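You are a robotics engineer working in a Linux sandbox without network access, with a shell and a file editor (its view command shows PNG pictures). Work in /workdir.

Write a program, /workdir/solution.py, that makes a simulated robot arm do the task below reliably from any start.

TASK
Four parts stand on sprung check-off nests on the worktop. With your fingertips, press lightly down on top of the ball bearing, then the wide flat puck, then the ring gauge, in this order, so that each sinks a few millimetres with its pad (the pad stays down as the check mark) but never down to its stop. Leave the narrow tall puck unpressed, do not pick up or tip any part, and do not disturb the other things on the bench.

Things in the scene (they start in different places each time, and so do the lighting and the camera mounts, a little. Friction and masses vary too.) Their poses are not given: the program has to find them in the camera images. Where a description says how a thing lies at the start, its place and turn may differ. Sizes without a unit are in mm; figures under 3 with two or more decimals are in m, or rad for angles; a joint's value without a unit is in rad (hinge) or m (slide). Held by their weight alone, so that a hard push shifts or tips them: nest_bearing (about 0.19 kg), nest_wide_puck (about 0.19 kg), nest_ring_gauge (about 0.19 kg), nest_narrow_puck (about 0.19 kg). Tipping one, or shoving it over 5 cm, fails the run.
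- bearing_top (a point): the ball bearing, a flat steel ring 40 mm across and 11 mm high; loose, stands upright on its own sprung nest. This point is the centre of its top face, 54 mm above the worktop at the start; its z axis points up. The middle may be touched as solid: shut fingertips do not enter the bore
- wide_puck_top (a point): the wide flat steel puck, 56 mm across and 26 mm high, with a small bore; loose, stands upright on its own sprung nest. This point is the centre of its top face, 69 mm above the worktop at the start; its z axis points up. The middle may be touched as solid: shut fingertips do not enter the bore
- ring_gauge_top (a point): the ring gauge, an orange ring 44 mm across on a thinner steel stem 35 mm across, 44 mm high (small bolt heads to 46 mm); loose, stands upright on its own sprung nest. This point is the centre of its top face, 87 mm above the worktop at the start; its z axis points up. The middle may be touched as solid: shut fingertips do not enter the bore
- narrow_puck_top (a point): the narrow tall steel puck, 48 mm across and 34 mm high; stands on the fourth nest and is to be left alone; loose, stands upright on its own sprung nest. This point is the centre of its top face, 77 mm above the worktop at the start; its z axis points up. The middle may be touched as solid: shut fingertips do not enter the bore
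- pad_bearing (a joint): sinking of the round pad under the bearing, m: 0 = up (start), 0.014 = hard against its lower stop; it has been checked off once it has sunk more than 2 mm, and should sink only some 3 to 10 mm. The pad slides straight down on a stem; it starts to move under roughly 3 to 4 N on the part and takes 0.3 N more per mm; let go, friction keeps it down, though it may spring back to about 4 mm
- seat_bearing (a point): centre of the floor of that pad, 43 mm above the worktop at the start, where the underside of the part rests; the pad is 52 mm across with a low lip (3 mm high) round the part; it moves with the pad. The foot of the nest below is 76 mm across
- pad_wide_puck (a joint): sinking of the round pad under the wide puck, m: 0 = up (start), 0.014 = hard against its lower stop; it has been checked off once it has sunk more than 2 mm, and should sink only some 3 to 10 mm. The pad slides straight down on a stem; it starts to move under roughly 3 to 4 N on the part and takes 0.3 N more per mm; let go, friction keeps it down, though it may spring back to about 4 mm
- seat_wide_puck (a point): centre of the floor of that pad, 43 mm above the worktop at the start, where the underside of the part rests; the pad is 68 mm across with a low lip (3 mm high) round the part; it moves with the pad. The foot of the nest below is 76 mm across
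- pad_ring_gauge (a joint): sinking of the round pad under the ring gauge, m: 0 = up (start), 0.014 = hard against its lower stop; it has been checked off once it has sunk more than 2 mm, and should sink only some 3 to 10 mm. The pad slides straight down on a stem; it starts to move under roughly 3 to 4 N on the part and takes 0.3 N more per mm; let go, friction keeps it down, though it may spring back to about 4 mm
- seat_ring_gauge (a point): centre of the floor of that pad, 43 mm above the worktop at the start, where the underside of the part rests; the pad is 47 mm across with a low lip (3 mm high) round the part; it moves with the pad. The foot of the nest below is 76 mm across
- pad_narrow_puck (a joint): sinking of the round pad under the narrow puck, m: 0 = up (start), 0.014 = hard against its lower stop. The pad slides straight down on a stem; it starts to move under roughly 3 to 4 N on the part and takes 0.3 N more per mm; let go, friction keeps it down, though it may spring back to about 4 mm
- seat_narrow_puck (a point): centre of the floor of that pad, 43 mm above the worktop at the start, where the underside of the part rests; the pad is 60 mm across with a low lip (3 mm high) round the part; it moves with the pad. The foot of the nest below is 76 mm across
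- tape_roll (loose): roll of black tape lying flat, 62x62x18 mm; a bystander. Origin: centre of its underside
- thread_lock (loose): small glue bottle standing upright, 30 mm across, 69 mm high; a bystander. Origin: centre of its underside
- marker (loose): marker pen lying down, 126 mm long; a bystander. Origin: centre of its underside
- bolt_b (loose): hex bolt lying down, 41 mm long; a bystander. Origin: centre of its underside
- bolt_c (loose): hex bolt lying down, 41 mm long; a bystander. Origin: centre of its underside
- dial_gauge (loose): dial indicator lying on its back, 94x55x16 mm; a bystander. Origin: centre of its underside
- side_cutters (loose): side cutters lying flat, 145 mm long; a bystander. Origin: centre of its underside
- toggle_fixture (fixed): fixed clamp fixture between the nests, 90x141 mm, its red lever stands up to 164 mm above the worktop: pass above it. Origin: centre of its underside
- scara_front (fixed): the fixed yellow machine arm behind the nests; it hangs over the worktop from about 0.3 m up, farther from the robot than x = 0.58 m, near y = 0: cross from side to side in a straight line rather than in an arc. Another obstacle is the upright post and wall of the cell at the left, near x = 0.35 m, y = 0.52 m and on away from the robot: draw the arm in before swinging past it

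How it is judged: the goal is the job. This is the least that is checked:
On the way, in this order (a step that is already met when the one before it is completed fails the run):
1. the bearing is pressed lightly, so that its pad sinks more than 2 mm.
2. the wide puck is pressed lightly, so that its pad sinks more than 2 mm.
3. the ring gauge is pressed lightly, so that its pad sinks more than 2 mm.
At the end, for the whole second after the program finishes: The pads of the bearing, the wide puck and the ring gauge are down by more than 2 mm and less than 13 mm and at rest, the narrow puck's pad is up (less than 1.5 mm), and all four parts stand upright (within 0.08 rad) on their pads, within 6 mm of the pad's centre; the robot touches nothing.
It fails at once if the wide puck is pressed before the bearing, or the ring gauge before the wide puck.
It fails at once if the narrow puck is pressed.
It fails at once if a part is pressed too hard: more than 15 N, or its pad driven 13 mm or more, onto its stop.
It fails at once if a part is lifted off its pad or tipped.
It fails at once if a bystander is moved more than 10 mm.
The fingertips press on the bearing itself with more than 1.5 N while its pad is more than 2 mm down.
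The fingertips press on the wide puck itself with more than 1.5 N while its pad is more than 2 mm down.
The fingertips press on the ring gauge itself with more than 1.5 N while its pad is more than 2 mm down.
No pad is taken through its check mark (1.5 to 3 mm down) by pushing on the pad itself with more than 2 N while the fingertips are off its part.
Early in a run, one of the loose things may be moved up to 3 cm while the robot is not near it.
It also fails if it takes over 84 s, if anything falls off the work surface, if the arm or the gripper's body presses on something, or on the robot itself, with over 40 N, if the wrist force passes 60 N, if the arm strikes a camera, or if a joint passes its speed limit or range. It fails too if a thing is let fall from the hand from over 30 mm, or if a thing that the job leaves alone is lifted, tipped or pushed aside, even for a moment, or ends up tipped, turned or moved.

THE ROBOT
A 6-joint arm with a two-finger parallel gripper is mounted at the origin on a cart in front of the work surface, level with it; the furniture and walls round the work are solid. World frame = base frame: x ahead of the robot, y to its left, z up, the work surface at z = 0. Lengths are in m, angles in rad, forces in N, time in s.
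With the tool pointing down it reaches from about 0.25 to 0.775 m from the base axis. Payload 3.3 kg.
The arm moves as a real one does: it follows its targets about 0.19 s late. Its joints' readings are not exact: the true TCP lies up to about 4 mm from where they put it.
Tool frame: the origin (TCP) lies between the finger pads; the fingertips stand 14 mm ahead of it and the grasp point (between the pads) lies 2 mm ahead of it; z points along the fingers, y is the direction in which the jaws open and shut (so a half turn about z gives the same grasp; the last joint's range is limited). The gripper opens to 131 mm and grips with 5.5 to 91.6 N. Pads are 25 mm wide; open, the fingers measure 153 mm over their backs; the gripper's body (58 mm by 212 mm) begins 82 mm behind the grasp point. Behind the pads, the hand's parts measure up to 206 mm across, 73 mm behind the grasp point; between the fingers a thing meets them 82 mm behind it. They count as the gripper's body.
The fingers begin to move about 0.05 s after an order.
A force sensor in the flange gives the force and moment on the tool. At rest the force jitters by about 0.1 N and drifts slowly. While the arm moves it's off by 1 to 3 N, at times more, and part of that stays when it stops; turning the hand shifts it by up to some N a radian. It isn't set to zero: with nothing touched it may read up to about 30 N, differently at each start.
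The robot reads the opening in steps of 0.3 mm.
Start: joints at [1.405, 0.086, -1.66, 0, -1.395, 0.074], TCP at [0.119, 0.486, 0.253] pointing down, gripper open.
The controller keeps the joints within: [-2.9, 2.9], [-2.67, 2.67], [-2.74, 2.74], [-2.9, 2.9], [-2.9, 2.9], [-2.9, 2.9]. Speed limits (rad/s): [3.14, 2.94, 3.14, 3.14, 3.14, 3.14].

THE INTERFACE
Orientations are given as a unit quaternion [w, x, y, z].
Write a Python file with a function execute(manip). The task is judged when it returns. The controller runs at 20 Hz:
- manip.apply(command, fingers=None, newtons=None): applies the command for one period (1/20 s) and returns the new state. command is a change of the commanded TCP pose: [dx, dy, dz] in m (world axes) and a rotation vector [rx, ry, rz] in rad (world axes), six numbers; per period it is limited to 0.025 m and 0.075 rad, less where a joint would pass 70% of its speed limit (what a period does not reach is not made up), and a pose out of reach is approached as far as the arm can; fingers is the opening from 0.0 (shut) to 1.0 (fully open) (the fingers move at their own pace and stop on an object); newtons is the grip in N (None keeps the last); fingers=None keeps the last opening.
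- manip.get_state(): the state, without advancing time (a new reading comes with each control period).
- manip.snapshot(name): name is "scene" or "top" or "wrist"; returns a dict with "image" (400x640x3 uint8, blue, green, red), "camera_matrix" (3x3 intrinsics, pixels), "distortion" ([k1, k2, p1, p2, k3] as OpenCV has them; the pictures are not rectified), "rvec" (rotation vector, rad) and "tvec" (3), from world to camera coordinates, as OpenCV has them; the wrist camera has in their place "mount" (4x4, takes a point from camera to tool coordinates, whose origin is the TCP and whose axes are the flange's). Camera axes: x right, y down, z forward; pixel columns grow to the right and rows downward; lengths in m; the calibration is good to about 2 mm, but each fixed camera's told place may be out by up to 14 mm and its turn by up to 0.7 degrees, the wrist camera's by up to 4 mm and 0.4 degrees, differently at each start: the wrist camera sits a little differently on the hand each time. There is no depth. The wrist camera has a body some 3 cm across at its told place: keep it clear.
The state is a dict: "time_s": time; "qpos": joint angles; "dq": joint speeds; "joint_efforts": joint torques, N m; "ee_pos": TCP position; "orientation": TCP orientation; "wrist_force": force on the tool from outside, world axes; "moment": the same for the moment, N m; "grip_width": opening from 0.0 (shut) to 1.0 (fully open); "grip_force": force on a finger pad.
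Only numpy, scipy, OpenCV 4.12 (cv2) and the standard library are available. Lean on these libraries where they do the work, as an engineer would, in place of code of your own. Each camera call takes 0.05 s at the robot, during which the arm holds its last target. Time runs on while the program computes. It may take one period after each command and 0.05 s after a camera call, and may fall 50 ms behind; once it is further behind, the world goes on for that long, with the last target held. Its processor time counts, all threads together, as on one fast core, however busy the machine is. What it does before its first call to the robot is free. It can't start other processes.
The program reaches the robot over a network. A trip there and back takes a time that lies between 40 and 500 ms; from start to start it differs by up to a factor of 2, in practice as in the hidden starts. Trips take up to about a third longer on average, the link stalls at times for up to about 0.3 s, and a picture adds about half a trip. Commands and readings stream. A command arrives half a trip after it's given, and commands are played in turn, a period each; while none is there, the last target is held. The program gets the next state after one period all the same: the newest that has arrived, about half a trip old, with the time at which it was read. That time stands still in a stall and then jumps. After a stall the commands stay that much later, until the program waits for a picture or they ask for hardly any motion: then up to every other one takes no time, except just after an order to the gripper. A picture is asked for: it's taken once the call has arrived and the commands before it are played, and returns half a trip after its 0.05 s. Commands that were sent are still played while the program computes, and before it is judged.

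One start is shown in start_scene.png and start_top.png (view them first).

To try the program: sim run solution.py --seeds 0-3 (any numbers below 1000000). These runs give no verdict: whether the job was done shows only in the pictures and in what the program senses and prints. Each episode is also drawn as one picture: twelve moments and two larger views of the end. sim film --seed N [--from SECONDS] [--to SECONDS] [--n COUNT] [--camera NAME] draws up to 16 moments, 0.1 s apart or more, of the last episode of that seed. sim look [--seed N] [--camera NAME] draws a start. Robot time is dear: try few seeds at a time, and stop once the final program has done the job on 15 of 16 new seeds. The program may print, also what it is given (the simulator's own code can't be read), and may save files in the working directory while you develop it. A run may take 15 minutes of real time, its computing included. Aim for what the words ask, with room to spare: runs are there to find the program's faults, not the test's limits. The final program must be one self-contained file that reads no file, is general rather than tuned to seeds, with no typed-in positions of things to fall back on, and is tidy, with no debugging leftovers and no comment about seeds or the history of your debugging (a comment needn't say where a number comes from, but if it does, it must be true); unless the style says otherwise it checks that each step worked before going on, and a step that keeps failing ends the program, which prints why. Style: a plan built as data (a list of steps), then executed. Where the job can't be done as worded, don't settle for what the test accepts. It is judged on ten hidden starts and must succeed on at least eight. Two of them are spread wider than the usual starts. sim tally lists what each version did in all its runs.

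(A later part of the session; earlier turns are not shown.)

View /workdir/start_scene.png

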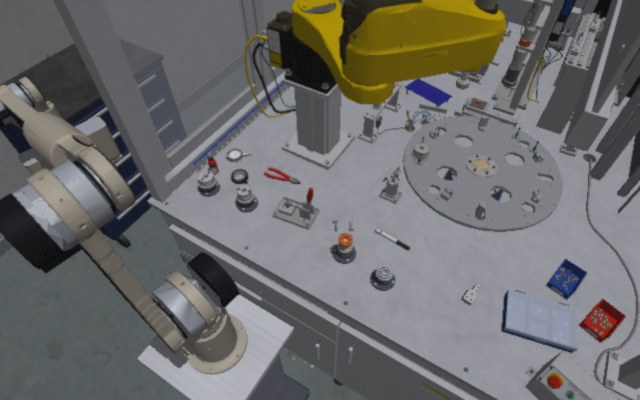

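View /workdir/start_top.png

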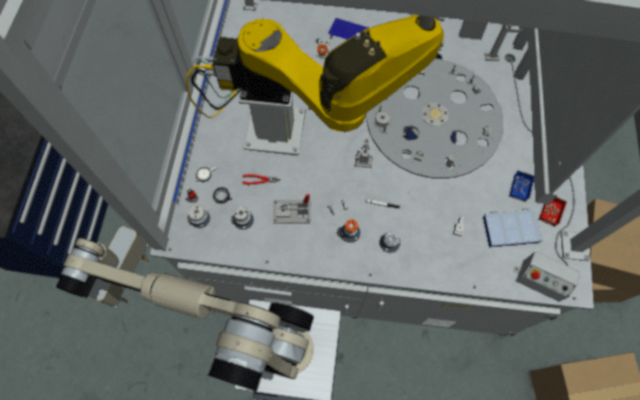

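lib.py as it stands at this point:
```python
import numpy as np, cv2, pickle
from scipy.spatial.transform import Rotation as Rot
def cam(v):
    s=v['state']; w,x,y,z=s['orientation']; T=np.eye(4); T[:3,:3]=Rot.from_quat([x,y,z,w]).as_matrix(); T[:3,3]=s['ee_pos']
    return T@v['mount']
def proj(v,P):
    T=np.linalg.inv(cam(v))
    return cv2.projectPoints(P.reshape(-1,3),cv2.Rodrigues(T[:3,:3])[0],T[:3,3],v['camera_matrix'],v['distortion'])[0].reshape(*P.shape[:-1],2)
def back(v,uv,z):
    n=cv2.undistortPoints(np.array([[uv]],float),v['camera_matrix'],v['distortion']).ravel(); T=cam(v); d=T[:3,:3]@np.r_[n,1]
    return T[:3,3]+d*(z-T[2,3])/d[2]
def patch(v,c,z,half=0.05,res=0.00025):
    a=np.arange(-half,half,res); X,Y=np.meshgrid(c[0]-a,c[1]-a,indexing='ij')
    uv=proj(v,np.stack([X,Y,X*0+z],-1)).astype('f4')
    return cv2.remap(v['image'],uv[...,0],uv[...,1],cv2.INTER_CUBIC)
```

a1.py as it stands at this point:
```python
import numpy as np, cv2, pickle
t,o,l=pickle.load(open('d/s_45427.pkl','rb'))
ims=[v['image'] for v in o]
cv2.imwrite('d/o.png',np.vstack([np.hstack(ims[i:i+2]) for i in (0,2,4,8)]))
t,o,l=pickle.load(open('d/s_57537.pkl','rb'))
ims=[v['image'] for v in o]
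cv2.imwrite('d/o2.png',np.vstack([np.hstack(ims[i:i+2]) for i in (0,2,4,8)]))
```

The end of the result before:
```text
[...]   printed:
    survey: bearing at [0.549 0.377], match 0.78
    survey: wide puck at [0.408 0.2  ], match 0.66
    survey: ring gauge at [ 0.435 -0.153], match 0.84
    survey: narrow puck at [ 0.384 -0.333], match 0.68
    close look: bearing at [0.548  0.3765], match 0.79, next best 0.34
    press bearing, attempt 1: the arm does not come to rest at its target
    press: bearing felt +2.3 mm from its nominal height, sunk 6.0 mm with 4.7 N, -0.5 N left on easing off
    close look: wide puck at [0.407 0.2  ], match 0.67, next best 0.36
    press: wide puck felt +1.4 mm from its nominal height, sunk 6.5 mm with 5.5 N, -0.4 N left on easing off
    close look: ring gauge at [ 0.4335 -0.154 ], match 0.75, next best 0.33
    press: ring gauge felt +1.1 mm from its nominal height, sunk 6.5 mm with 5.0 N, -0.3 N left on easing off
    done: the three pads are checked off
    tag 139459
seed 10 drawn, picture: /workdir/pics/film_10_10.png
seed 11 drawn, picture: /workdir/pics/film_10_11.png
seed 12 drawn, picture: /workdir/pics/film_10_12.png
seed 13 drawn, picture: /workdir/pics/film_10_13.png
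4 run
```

```bash
cd /workdir; sim film --seed 12 --from 14.6 --to 15.5 --n 4 --camera top;sim film --seed 12 --from 14.6 --to 15.5 --n 4 --camera scene; python3 - <<'E'
import pickle,numpy as np
np.set_printoptions(precision=4,suppress=True,linewidth=200)
_,sh,log=pickle.load(open('d/r_221522.pkl','rb'))
for c,s in log[-14:]: print(s['time_s'],s['ee_pos'],s['qpos'],s['joint_efforts'].round(1))
_,sh,log=pickle.load(open('d/r_139459.pkl','rb'))
T=log[0][1]['ee_pos']+np.cumsum([c[:3] for c,s in log],axis=0)
for i,(c,s) in enumerate(log):
    if 19<s['time_s']<34 and i%4==0: print(s['time_s'],s['ee_pos'],(s['ee_pos']-T[i])*1e3,np.abs(s['dq']).max().round(3),s['joint_efforts'].round(1),s['wrist_force'].round(1))
E
```

View /workdir/pics/film_10_12.png

View /workdir/pics/film_10_13.png

```text
picture: /workdir/pics/part_1_12.png
picture: /workdir/pics/part_2_12.png
14.3833 [ 0.4929 -0.1601  0.1505] [-0.243   0.2041 -1.7529  0.0004 -1.1844  1.3283] [  6.8 -12.8  24.3  -1.4   1.9   0.3]
14.4167 [ 0.4929 -0.16    0.1505] [-0.2427  0.2041 -1.7528  0.0004 -1.1844  1.3287] [  6.8 -12.7  24.3  -1.5   1.9   0.4]
14.4833 [ 0.493  -0.1598  0.1505] [-0.2422  0.2041 -1.7528  0.0004 -1.1843  1.3292] [  6.9 -12.4  24.3  -1.7   2.    0.3]
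14.5333 [ 0.4931 -0.1597  0.1505] [-0.242   0.2041 -1.7528  0.0004 -1.1843  1.3294] [  6.9 -12.2  24.3  -1.8   1.9   0.3]
14.5833 [ 0.4931 -0.1596  0.1505] [-0.2418  0.2041 -1.7528  0.0004 -1.1843  1.3295] [  7.  -12.   24.3  -2.    1.9   0.4]
15.0 [ 0.4931 -0.1597  0.1503] [-0.2415  0.2046 -1.7527 -0.0006 -1.1843  1.3297] [  7.  -13.2  24.3  -2.3   1.9   0.3]
15.05 [ 0.4931 -0.1597  0.1503] [-0.2415  0.2046 -1.7527 -0.0007 -1.1843  1.3297] [  7.  -13.   24.3  -2.3   1.9   0.4]
15.1 [ 0.4931 -0.1597  0.1503] [-0.2415  0.2047 -1.7527 -0.0008 -1.1843  1.3297] [  7.  -12.9  24.3  -2.3   1.9   0.3]
15.1417 [ 0.4931 -0.1597  0.1503] [-0.2415  0.2046 -1.7527 -0.0008 -1.1843  1.3297] [  7.  -10.8  25.1  -2.3   2.    0.4]
15.1917 [ 0.4932 -0.1598  0.1502] [-0.2415  0.2051 -1.7523 -0.0008 -1.1843  1.3297] [ 6.5 -3.1 27.4 -2.3  2.2  0.3]
15.2417 [ 0.4942 -0.16    0.1499] [-0.2415  0.2077 -1.7499 -0.0008 -1.1838  1.3297] [ 5.2  9.5 30.9 -2.3  2.4  0.2]
15.3 [ 0.4978 -0.1609  0.1488] [-0.2415  0.2168 -1.7418 -0.0009 -1.1818  1.3297] [ 2.7 19.9 33.4 -2.3  2.4 -0. ]
15.35 [ 0.5032 -0.1623  0.1467] [-0.2415  0.2313 -1.729  -0.0009 -1.179   1.3297] [ 0.2 17.4 32.3 -2.3  2.3 -0.3]
15.4 [ 0.5103 -0.164   0.1436] [-0.2415  0.2515 -1.7117 -0.0009 -1.1755  1.329 ] [-2.3  7.  29.5 -2.2  2.2 -0.4]
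19.0667 [0.4991 0.3923 0.1505] [-1.7641  0.847   1.4088] 0.002 [  7.  -22.8  24.9  -2.4   1.2   0.3] [ 7.1 10.7  3.3]
19.275 [0.4992 0.3923 0.1504] [-33.6748  11.0536  17.6712] 0.015 [  1.1 -16.8  26.7  -2.4   1.3   0. ] [ 6.8 10.7  3.6]
19.475 [0.5125 0.3902 0.1439] [-35.4732  13.6755  19.4206] 0.283 [-12.5  -7.6  27.9  -2.5   2.   -0.4] [ 5.9 10.8  4.2]
19.6667 [0.5398 0.3797 0.1281] [-8.1606  3.2277 14.865 ] 0.197 [ -1.3 -43.8  20.6  -2.    1.7  -0.3] [ 8.4 10.2  2.5]
19.8667 [0.5478 0.3769 0.1218] [-0.1635  0.4327 27.5343] 0.09 [ -6.  -23.7  16.6  -1.7   2.2  -0.3] [ 6.6 10.8  3.3]
20.0833 [0.5497 0.3782 0.1082] [ 1.6583  1.7431 28.1253] 0.159 [ -7.3 -22.7  10.8  -1.4   2.1  -0.4] [ 6.3 10.8  3.9]
20.275 [0.548  0.3769 0.0891] [ 0.0025  0.4152 11.0719] 0.125 [ -7.5 -29.   12.9  -1.2   1.9  -0.3] [ 7.  11.6  2.9]
20.475 [0.5481 0.3765 0.0799] [ 0.0846 -0.0269  1.8639] 0.034 [ -6.9 -29.7  12.5  -0.9   1.9  -0.4] [ 7.3 10.7  3.4]
20.675 [0.5484 0.3767 0.079 ] [0.4173 0.1998 1.047 ] 0.004 [ -6.9 -26.6  11.4  -0.7   1.9  -0.4] [ 7.1 10.8  3.1]
20.8667 [0.5484 0.3767 0.0789] [0.3705 0.1542 0.896 ] 0.002 [ -6.8 -25.1  11.5  -0.4   1.9  -0.3] [ 7.2 11.   3.3]
21.0833 [0.5483 0.3766 0.0785] [0.2631 0.0767 1.1225] 0.003 [ -6.7 -26.8  11.3  -0.1   1.9  -0.4] [ 7.3 10.9  3.3]
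21.2667 [0.5482 0.3765 0.0784] [0.2247 0.0439 2.1692] 0.001 [ -6.6 -26.   10.8   0.1   2.1  -0.3] [ 7.2 10.9  3.4]
21.475 [0.5482 0.3765 0.0773] [0.1635 0.0027 2.3419] 0.009 [ -6.5 -26.3  11.5   0.4   2.   -0.3] [ 6.9 11.2  3.6]
21.5083 [0.5482 0.3765 0.0771] [ 0.1547 -0.0064  3.3353] 0.01 [ -6.5 -26.4  11.5   0.5   2.   -0.3] [ 7.3 10.9  3.3]
21.875 [0.5481 0.3766 0.0755] [0.0607 0.1402 2.8617] 0.006 [ -6.3 -26.8  11.5   0.4   2.   -0.3] [ 7.2 10.9  3.4]
22.0667 [0.5481 0.3767 0.0751] [0.1475 0.2007 3.7072] 0.009 [ -6.2 -26.   11.3   0.4   1.9  -0.3] [ 7.3 11.1  3.6]
22.2833 [0.5481 0.3767 0.0738] [0.0995 0.1555 3.6108] 0.009 [ -6.1 -26.4  11.4   0.5   1.9  -0.3] [ 7.3 11.   3.6]
22.475 [0.5481 0.3767 0.0727] [0.0957 0.1619 3.6711] 0.009 [ -6.  -26.4  11.4   0.5   1.9  -0.3] [ 7.2 11.1  3.7]
22.675 [0.5481 0.3767 0.0715] [0.0992 0.1646 3.6851] 0.012 [ -5.9 -26.4  11.4   0.5   1.9  -0.3] [ 7.1 11.   3.3]
22.8833 [0.5481 0.3767 0.0703] [0.1143 0.1876 3.7114] 0.004 [ -5.8 -25.7  10.8   0.5   2.1  -0.3] [ 6.9 10.7  6.9]
23.0667 [0.5484 0.3769 0.0697] [0.3523 0.3612 4.2832] 0.014 [ -5.7 -24.   10.    0.5   2.2  -0.3] [ 7.1 11.2  6.5]
23.2833 [0.5483 0.3768 0.0681] [0.3437 0.3446 3.9086] 0.01 [ -5.6 -24.    9.6   0.6   1.9  -0.3] [ 7.1 11.3  6.9]
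23.475 [0.5483 0.3768 0.0669] [0.3251 0.3334 3.5857] 0.009 [ -5.5 -23.6   9.2   0.6   1.7  -0.3] [ 7.7 11.5  7.7]
23.675 [0.5483 0.3768 0.0657] [0.3243 0.3294 2.3727] 0.01 [ -5.4 -23.3   8.8   0.6   1.6  -0.3] [ 7.9 11.6  7.8]
23.7083 [0.5483 0.3768 0.0655] [0.326  0.3308 2.1674] 0.008 [ -5.4 -23.3   8.7   0.6   1.6  -0.3] [ 8.2 11.4  8.1]
24.0667 [0.5482 0.3767 0.0639] [0.1627 0.2142 0.5615] 0.002 [ -5.2 -23.3   8.6   0.6   1.5  -0.3] [ 7.7 11.7  8.4]
24.275 [0.5482 0.3767 0.0638] [0.1681 0.2084 0.2264] 0.001 [ -5.2 -23.1   8.6   0.6   1.6  -0.3] [ 7.3 11.4  8.3]
24.475 [0.5482 0.3767 0.0638] [ 0.164   0.2012 -0.99  ] 0.002 [ -5.2 -23.7   8.8   0.6   1.5  -0.3] [ 7.5 11.3  8.3]
24.675 [0.5482 0.3767 0.0638] [ 0.1702  0.2033 -2.1836] 0.002 [ -5.3 -28.1  10.1   0.6   0.7  -0.3] [ 7.6 11.6  8.1]
24.8833 [0.5482 0.3767 0.0638] [ 0.1735  0.2014 -3.3787] 0.001 [ -5.3 -33.1  11.7   0.6  -0.5  -0.3] [ 7.3 11.2  8.2]
25.0583 [0.5482 0.3767 0.0638] [ 0.1652  0.207  -3.9835] 0.002 [ -5.2 -37.5  13.1   0.6  -1.6  -0.3] [ 7.6 11.4  8.2]
25.275 [0.5482 0.3767 0.0638] [ 0.163   0.2039 -3.9773] 0.007 [ -5.3 -41.6  14.5   0.6  -2.5  -0.3] [ 7.7 11.9  8. ]
25.4667 [0.5479 0.3765 0.0638] [-0.0663  0.0313 -3.9817] 0.001 [ -5.2 -41.9  14.7   0.6  -2.4  -0.3] [ 7.8 11.6  8.2]
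25.6667 [0.5479 0.3765 0.0638] [-0.0831  0.0093 -3.9881] 0.002 [ -5.3 -42.   14.7   0.7  -2.4  -0.3] [ 7.6 11.9  8.1]
25.875 [0.5479 0.3765 0.0638] [-0.0852  0.0179 -3.9855] 0.002 [ -5.3 -42.   14.8   0.6  -2.4  -0.3] [ 7.8 11.6  8.3]
26.0833 [0.5479 0.3765 0.0638] [-0.086   0.0121 -3.9799] 0.001 [ -5.3 -42.   14.7   0.6  -2.4  -0.3] [ 7.6 11.7  8.1]
26.275 [0.5479 0.3765 0.0638] [-0.0829  0.0131 -3.9885] 0.001 [ -5.3 -42.   14.7   0.6  -2.3  -0.3] [ 7.8 11.7  8.2]
26.475 [0.5479 0.3765 0.0638] [-0.0827  0.0227 -3.9773] 0.003 [ -5.3 -42.   14.7   0.6  -2.4  -0.3] [ 7.8 11.6  8.3]
26.675 [0.5479 0.3765 0.0638] [-0.0819  0.0275 -3.9773] 0.001 [ -5.3 -42.   14.7   0.6  -2.4  -0.3] [ 7.7 11.6  8.4]
26.875 [0.5479 0.3765 0.0638] [-0.075   0.01   -3.9785] 0.001 [ -5.2 -42.6  14.9   0.6  -2.5  -0.3] [ 7.6 11.6  8.4]
27.0833 [0.5479 0.3765 0.0638] [-0.0823  0.0223 -3.9682] 0.001 [ -5.2 -42.6  14.9   0.6  -2.5  -0.3] [ 7.8 11.6  8.5]
27.2667 [0.5479 0.3765 0.0638] [-0.0853  0.0083 -3.9836] 0.002 [ -5.2 -42.6  14.9   0.6  -2.5  -0.3] [ 7.7 11.6  8.1]
27.475 [0.5479 0.3765 0.0638] [-0.0876  0.01   -3.9873] 0.001 [ -5.2 -42.6  14.9   0.6  -2.5  -0.3] [ 7.7 11.7  8.3]
27.6583 [0.5479 0.3765 0.0638] [-0.0824  0.0154 -3.9835] 0.002 [ -5.2 -42.6  14.9   0.6  -2.5  -0.3] [ 7.8 11.7  8.3]
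27.8833 [0.5479 0.3765 0.0638] [-0.0852  0.0118 -3.9867] 0.002 [ -5.2 -42.6  14.9   0.6  -2.5  -0.3] [ 7.8 11.8  8.5]
28.075 [0.5479 0.3765 0.0638] [-0.0827  0.0186 -3.9857] 0.002 [ -5.2 -42.6  14.9   0.6  -2.5  -0.3] [ 7.7 11.4  8.1]
28.275 [0.5479 0.3765 0.0638] [-0.0731  0.0182 -3.9642] 0.002 [ -5.2 -42.6  14.9   0.6  -2.5  -0.3] [ 7.9 11.7  8.2]
28.475 [0.5479 0.3765 0.0638] [-0.0865  0.0095 -3.9821] 0.003 [ -5.2 -42.6  14.9   0.6  -2.5  -0.3] [ 7.6 11.8  8.6]
28.6833 [0.5479 0.3765 0.0638] [-0.0788  0.0165 -3.9759] 0.001 [ -5.2 -42.6  14.9   0.6  -2.5  -0.3] [ 7.4 11.6  8.5]
28.8833 [0.5479 0.3765 0.0638] [-0.0806  0.0152 -3.9749] 0.003 [ -5.2 -42.6  14.9   0.6  -2.5  -0.3] [ 7.7 11.8  8.3]
29.0667 [0.5479 0.3765 0.0638] [-0.0803  0.0137 -5.1717] 0.002 [ -5.2 -42.6  14.9   0.6  -2.5  -0.3] [ 7.7 11.7  8.6]
29.275 [0.5478 0.3765 0.0638] [ -0.1635  -0.0467 -11.6286] 0.014 [ -5.2 -45.1  15.6   0.6  -2.4  -0.3] [ 7.8 11.7  8. ]
29.475 [0.5455 0.3748 0.0656] [ -2.4627  -1.67   -14.1455] 0.065 [ -5.2 -57.6  26.5   0.4  -1.9  -0.3] [ 6.6 11.   2.2]
29.6833 [0.5474 0.3763 0.0756] [ -0.5797  -0.2174 -34.9159] 0.046 [ -5.  -51.7  23.6   0.2  -2.1  -0.3] [ 7.  10.6  2.9]
29.875 [0.5471 0.376  0.0892] [ -0.9328  -0.4869 -35.8428] 0.239 [ -5.  -62.8  28.5   0.1  -2.3  -0.3] [ 7.5 11.5  1.6]
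30.0667 [0.5489 0.3775 0.1181] [ 0.9217  0.9553 -6.904 ] 0.155 [ -4.9 -41.3  20.4  -0.1  -1.7  -0.3] [ 6.1 10.7  4.2]
30.2667 [0.5483 0.377  0.1251] [0.2887 0.4607 0.6127] 0.023 [ -4.8 -47.4  24.3  -0.3  -1.8  -0.3] [ 7.2 11.   2.9]
30.475 [0.5478 0.3766 0.1251] [-0.2126  0.0652 11.8492] 0.002 [ -4.6 -45.5  25.4  -0.4  -1.9  -0.4] [ 7.2 11.   3. ]
30.675 [0.5482 0.3769 0.125 ] [ 0.2279  0.3997 30.7781] 0.084 [ -4.6 -19.4  10.9  -0.6   2.8  -0.4] [ 6.4 10.6  3.4]
30.875 [0.5493 0.3777 0.1105] [ 1.254   1.2056 30.4348] 0.166 [ -4.4 -22.9  11.4  -0.7   2.1  -0.4] [ 6.7 11.1  2.5]
31.075 [0.5478 0.3766 0.0895] [-0.1666  0.112  11.4674] 0.136 [ -4.3 -29.2  12.8  -0.9   1.9  -0.4] [ 7.9 10.   3. ]
31.2583 [0.5478 0.3766 0.0801] [-0.2384  0.0554  2.1285] 0.042 [ -4.2 -30.2  12.7  -1.    1.8  -0.4] [ 7.  11.   2.7]
31.4833 [0.5482 0.3769 0.079 ] [0.1992 0.396  1.0232] 0.004 [ -4.1 -26.5  11.4  -1.2   1.9  -0.4] [ 7.1 10.9  3.3]
31.6667 [0.5482 0.3769 0.0789] [0.1517 0.3578 0.8572] 0.004 [ -4.  -25.1  11.5  -1.3   1.9  -0.4] [ 7.2 10.6  3.3]
31.875 [0.5481 0.3768 0.0785] [0.0679 0.2954 1.1006] 0.003 [ -3.9 -26.8  11.3  -1.5   1.9  -0.4] [ 7.  10.7  3.5]
32.0667 [0.5481 0.3768 0.0783] [0.0778 0.2908 2.1248] 0.006 [ -3.8 -26.   10.8  -1.6   1.9  -0.4] [ 6.9 10.9  3.5]
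32.275 [0.548  0.3767 0.0773] [-0.0435  0.1959  2.2944] 0.008 [ -3.7 -26.3  11.6  -1.9   1.9  -0.4] [ 7.3 10.9  3.8]
32.4833 [0.548  0.3767 0.0761] [-0.003   0.2307  2.3146] 0.009 [ -3.6 -26.3  11.4  -2.    2.   -0.4] [ 7.5 11.   3.2]
32.675 [0.548  0.3767 0.075 ] [0.0162 0.2361 2.3986] 0.01 [ -3.5 -26.4  11.4  -2.2   2.   -0.4] [ 7.3 11.1  3.5]
32.875 [0.548  0.3768 0.0738] [0.0171 0.2509 2.4069] 0.011 [ -3.4 -26.4  11.4  -2.3   2.   -0.4] [ 7.3 11.   3.7]
33.075 [0.548  0.3767 0.0726] [0.0315 0.2306 2.4139] 0.009 [ -3.3 -26.4  11.4  -2.3   1.9  -0.4] [ 7.1 11.2  3.8]
33.275 [0.5481 0.3766 0.0714] [0.1147 0.1426 2.4411] 0.01 [ -3.2 -26.5  11.4  -2.2   1.9  -0.3] [ 7.1 11.2  3.5]
33.4833 [0.5481 0.3767 0.0702] [0.1067 0.1504 2.3895] 0.01 [ -3.1 -26.5  11.4  -2.2   1.9  -0.4] [ 6.8 11.   3.2]
33.6667 [0.5481 0.3766 0.0691] [0.1126 0.1415 2.4862] 0.008 [ -3.  -26.5  11.4  -2.1   2.   -0.3] [ 7.3 11.   2.7]
33.8833 [0.5481 0.3766 0.0678] [0.1116 0.1489 2.3916] 0.01 [ -2.9 -26.5  11.3  -2.    1.9  -0.4] [ 7.2 11.2  3.6]
```

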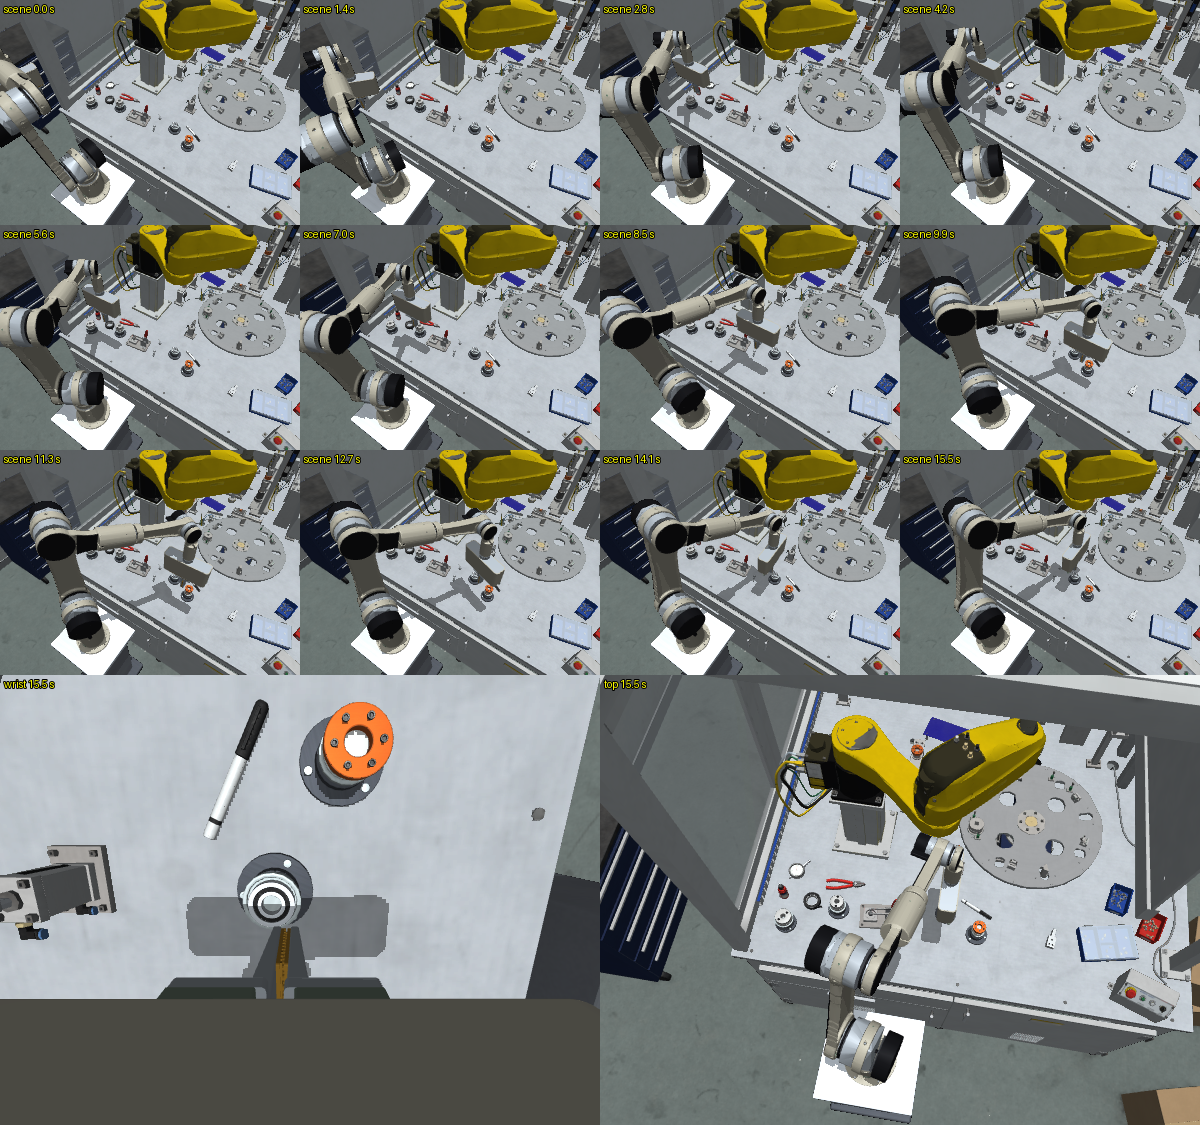

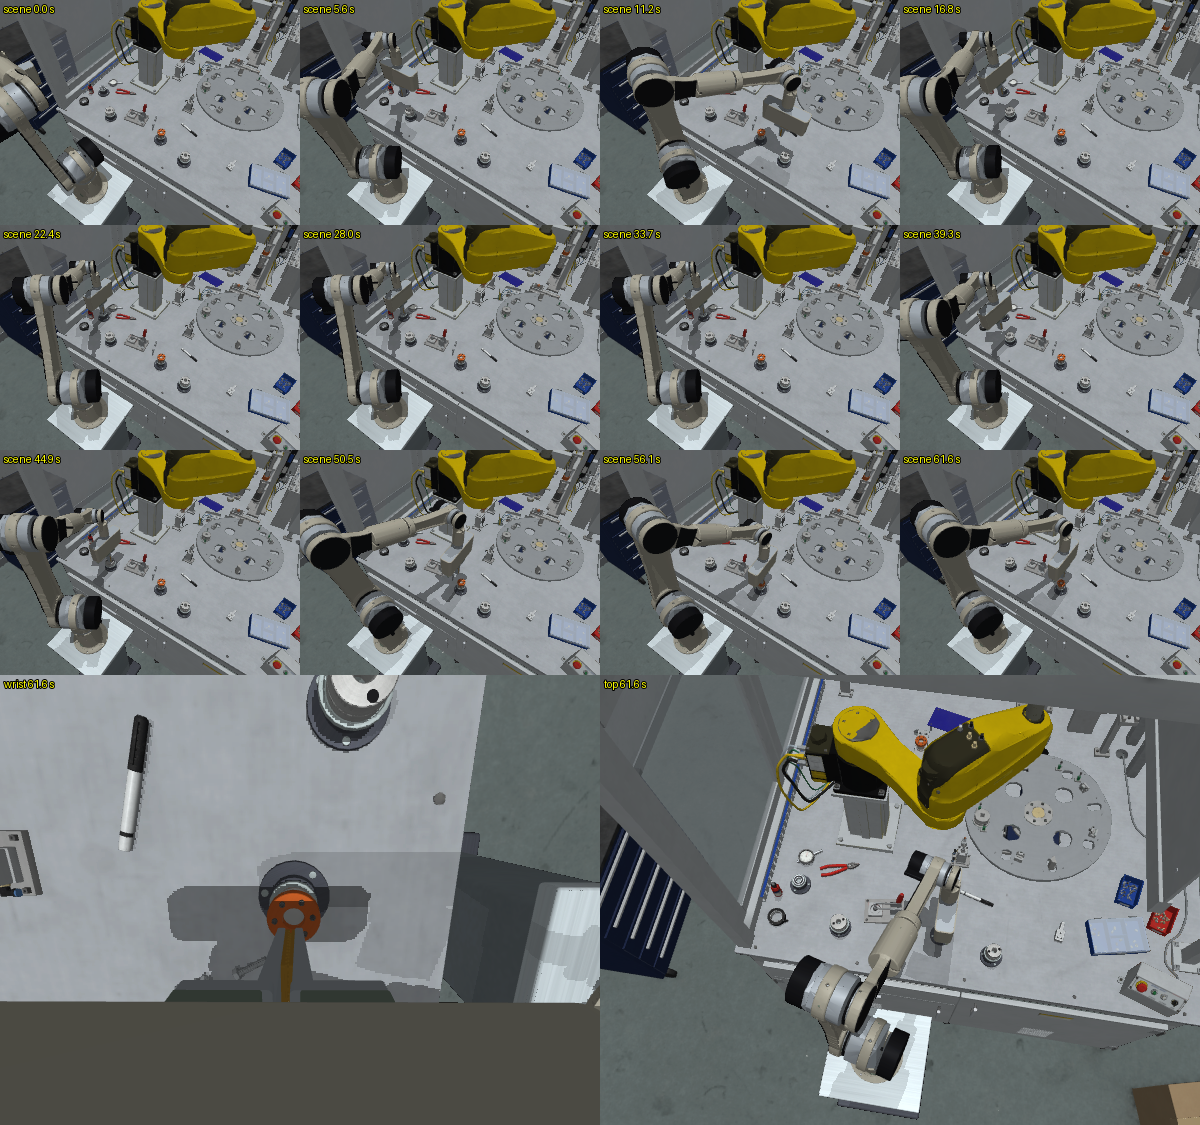

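```bash
cd /workdir; cat > a6.py <<'E'
from lib import *
o=pickle.load(open('d/p0.pkl','rb'))
def pr(s,P): return cv2.projectPoints(np.array(P,float),s['rvec'],s['tvec'],s['camera_matrix'],s['distortion'])[0].reshape(-1,2)
ims=[];tcp=np.array([.1187,.4855,.252]);q=1.405; lat=np.array([-np.sin(q),np.cos(q),0]); rad=np.array([np.cos(q),np.sin(q),0])
for n,(x0,y0) in (('top',(30,190)),('scene',(0,40))):
    s=o[n]; k=5; im=cv2.resize(s['image'][y0:y0+150,x0:x0+150],None,fx=k,fy=k,interpolation=cv2.INTER_CUBIC)
    def dot(P,c,t=''):
        u=((pr(s,[P])[0]-(x0,y0)+.5)*k).astype(int); cv2.circle(im,tuple(u),3,c,-1); cv2.putText(im,t,tuple(u+4),0,.4,c)
    for h in np.arange(0,.46,.05): dot(tcp+[0,0,h],(0,0,255),'%.2f'%h)
    for l in (-.05,.05,.1): 
        for r in (-.04,0,.04): dot(tcp+[0,0,.35]+l*lat+r*rad,(0,255,0))
    ims.append(im)
cv2.imwrite('d/o.png',np.hstack(ims))
# post, from wrist views
A=pickle.load(open('d/s_57537.pkl','rb'))[1]
for uv in ((190,252),(184,218),(178,160),(160,90)): print(uv,back(A[0],uv,0))
E
python3 a6.py
```

View /workdir/d/o.png

View /workdir/pics/part_1_12.png

```text
(190, 252) [0.2731136  0.49223322 0.        ]
(184, 218) [0.32840775 0.49422582 0.        ]
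(178, 160) [0.41440896 0.49147099 0.        ]
(160, 90) [0.50652316 0.50297485 0.        ]
```

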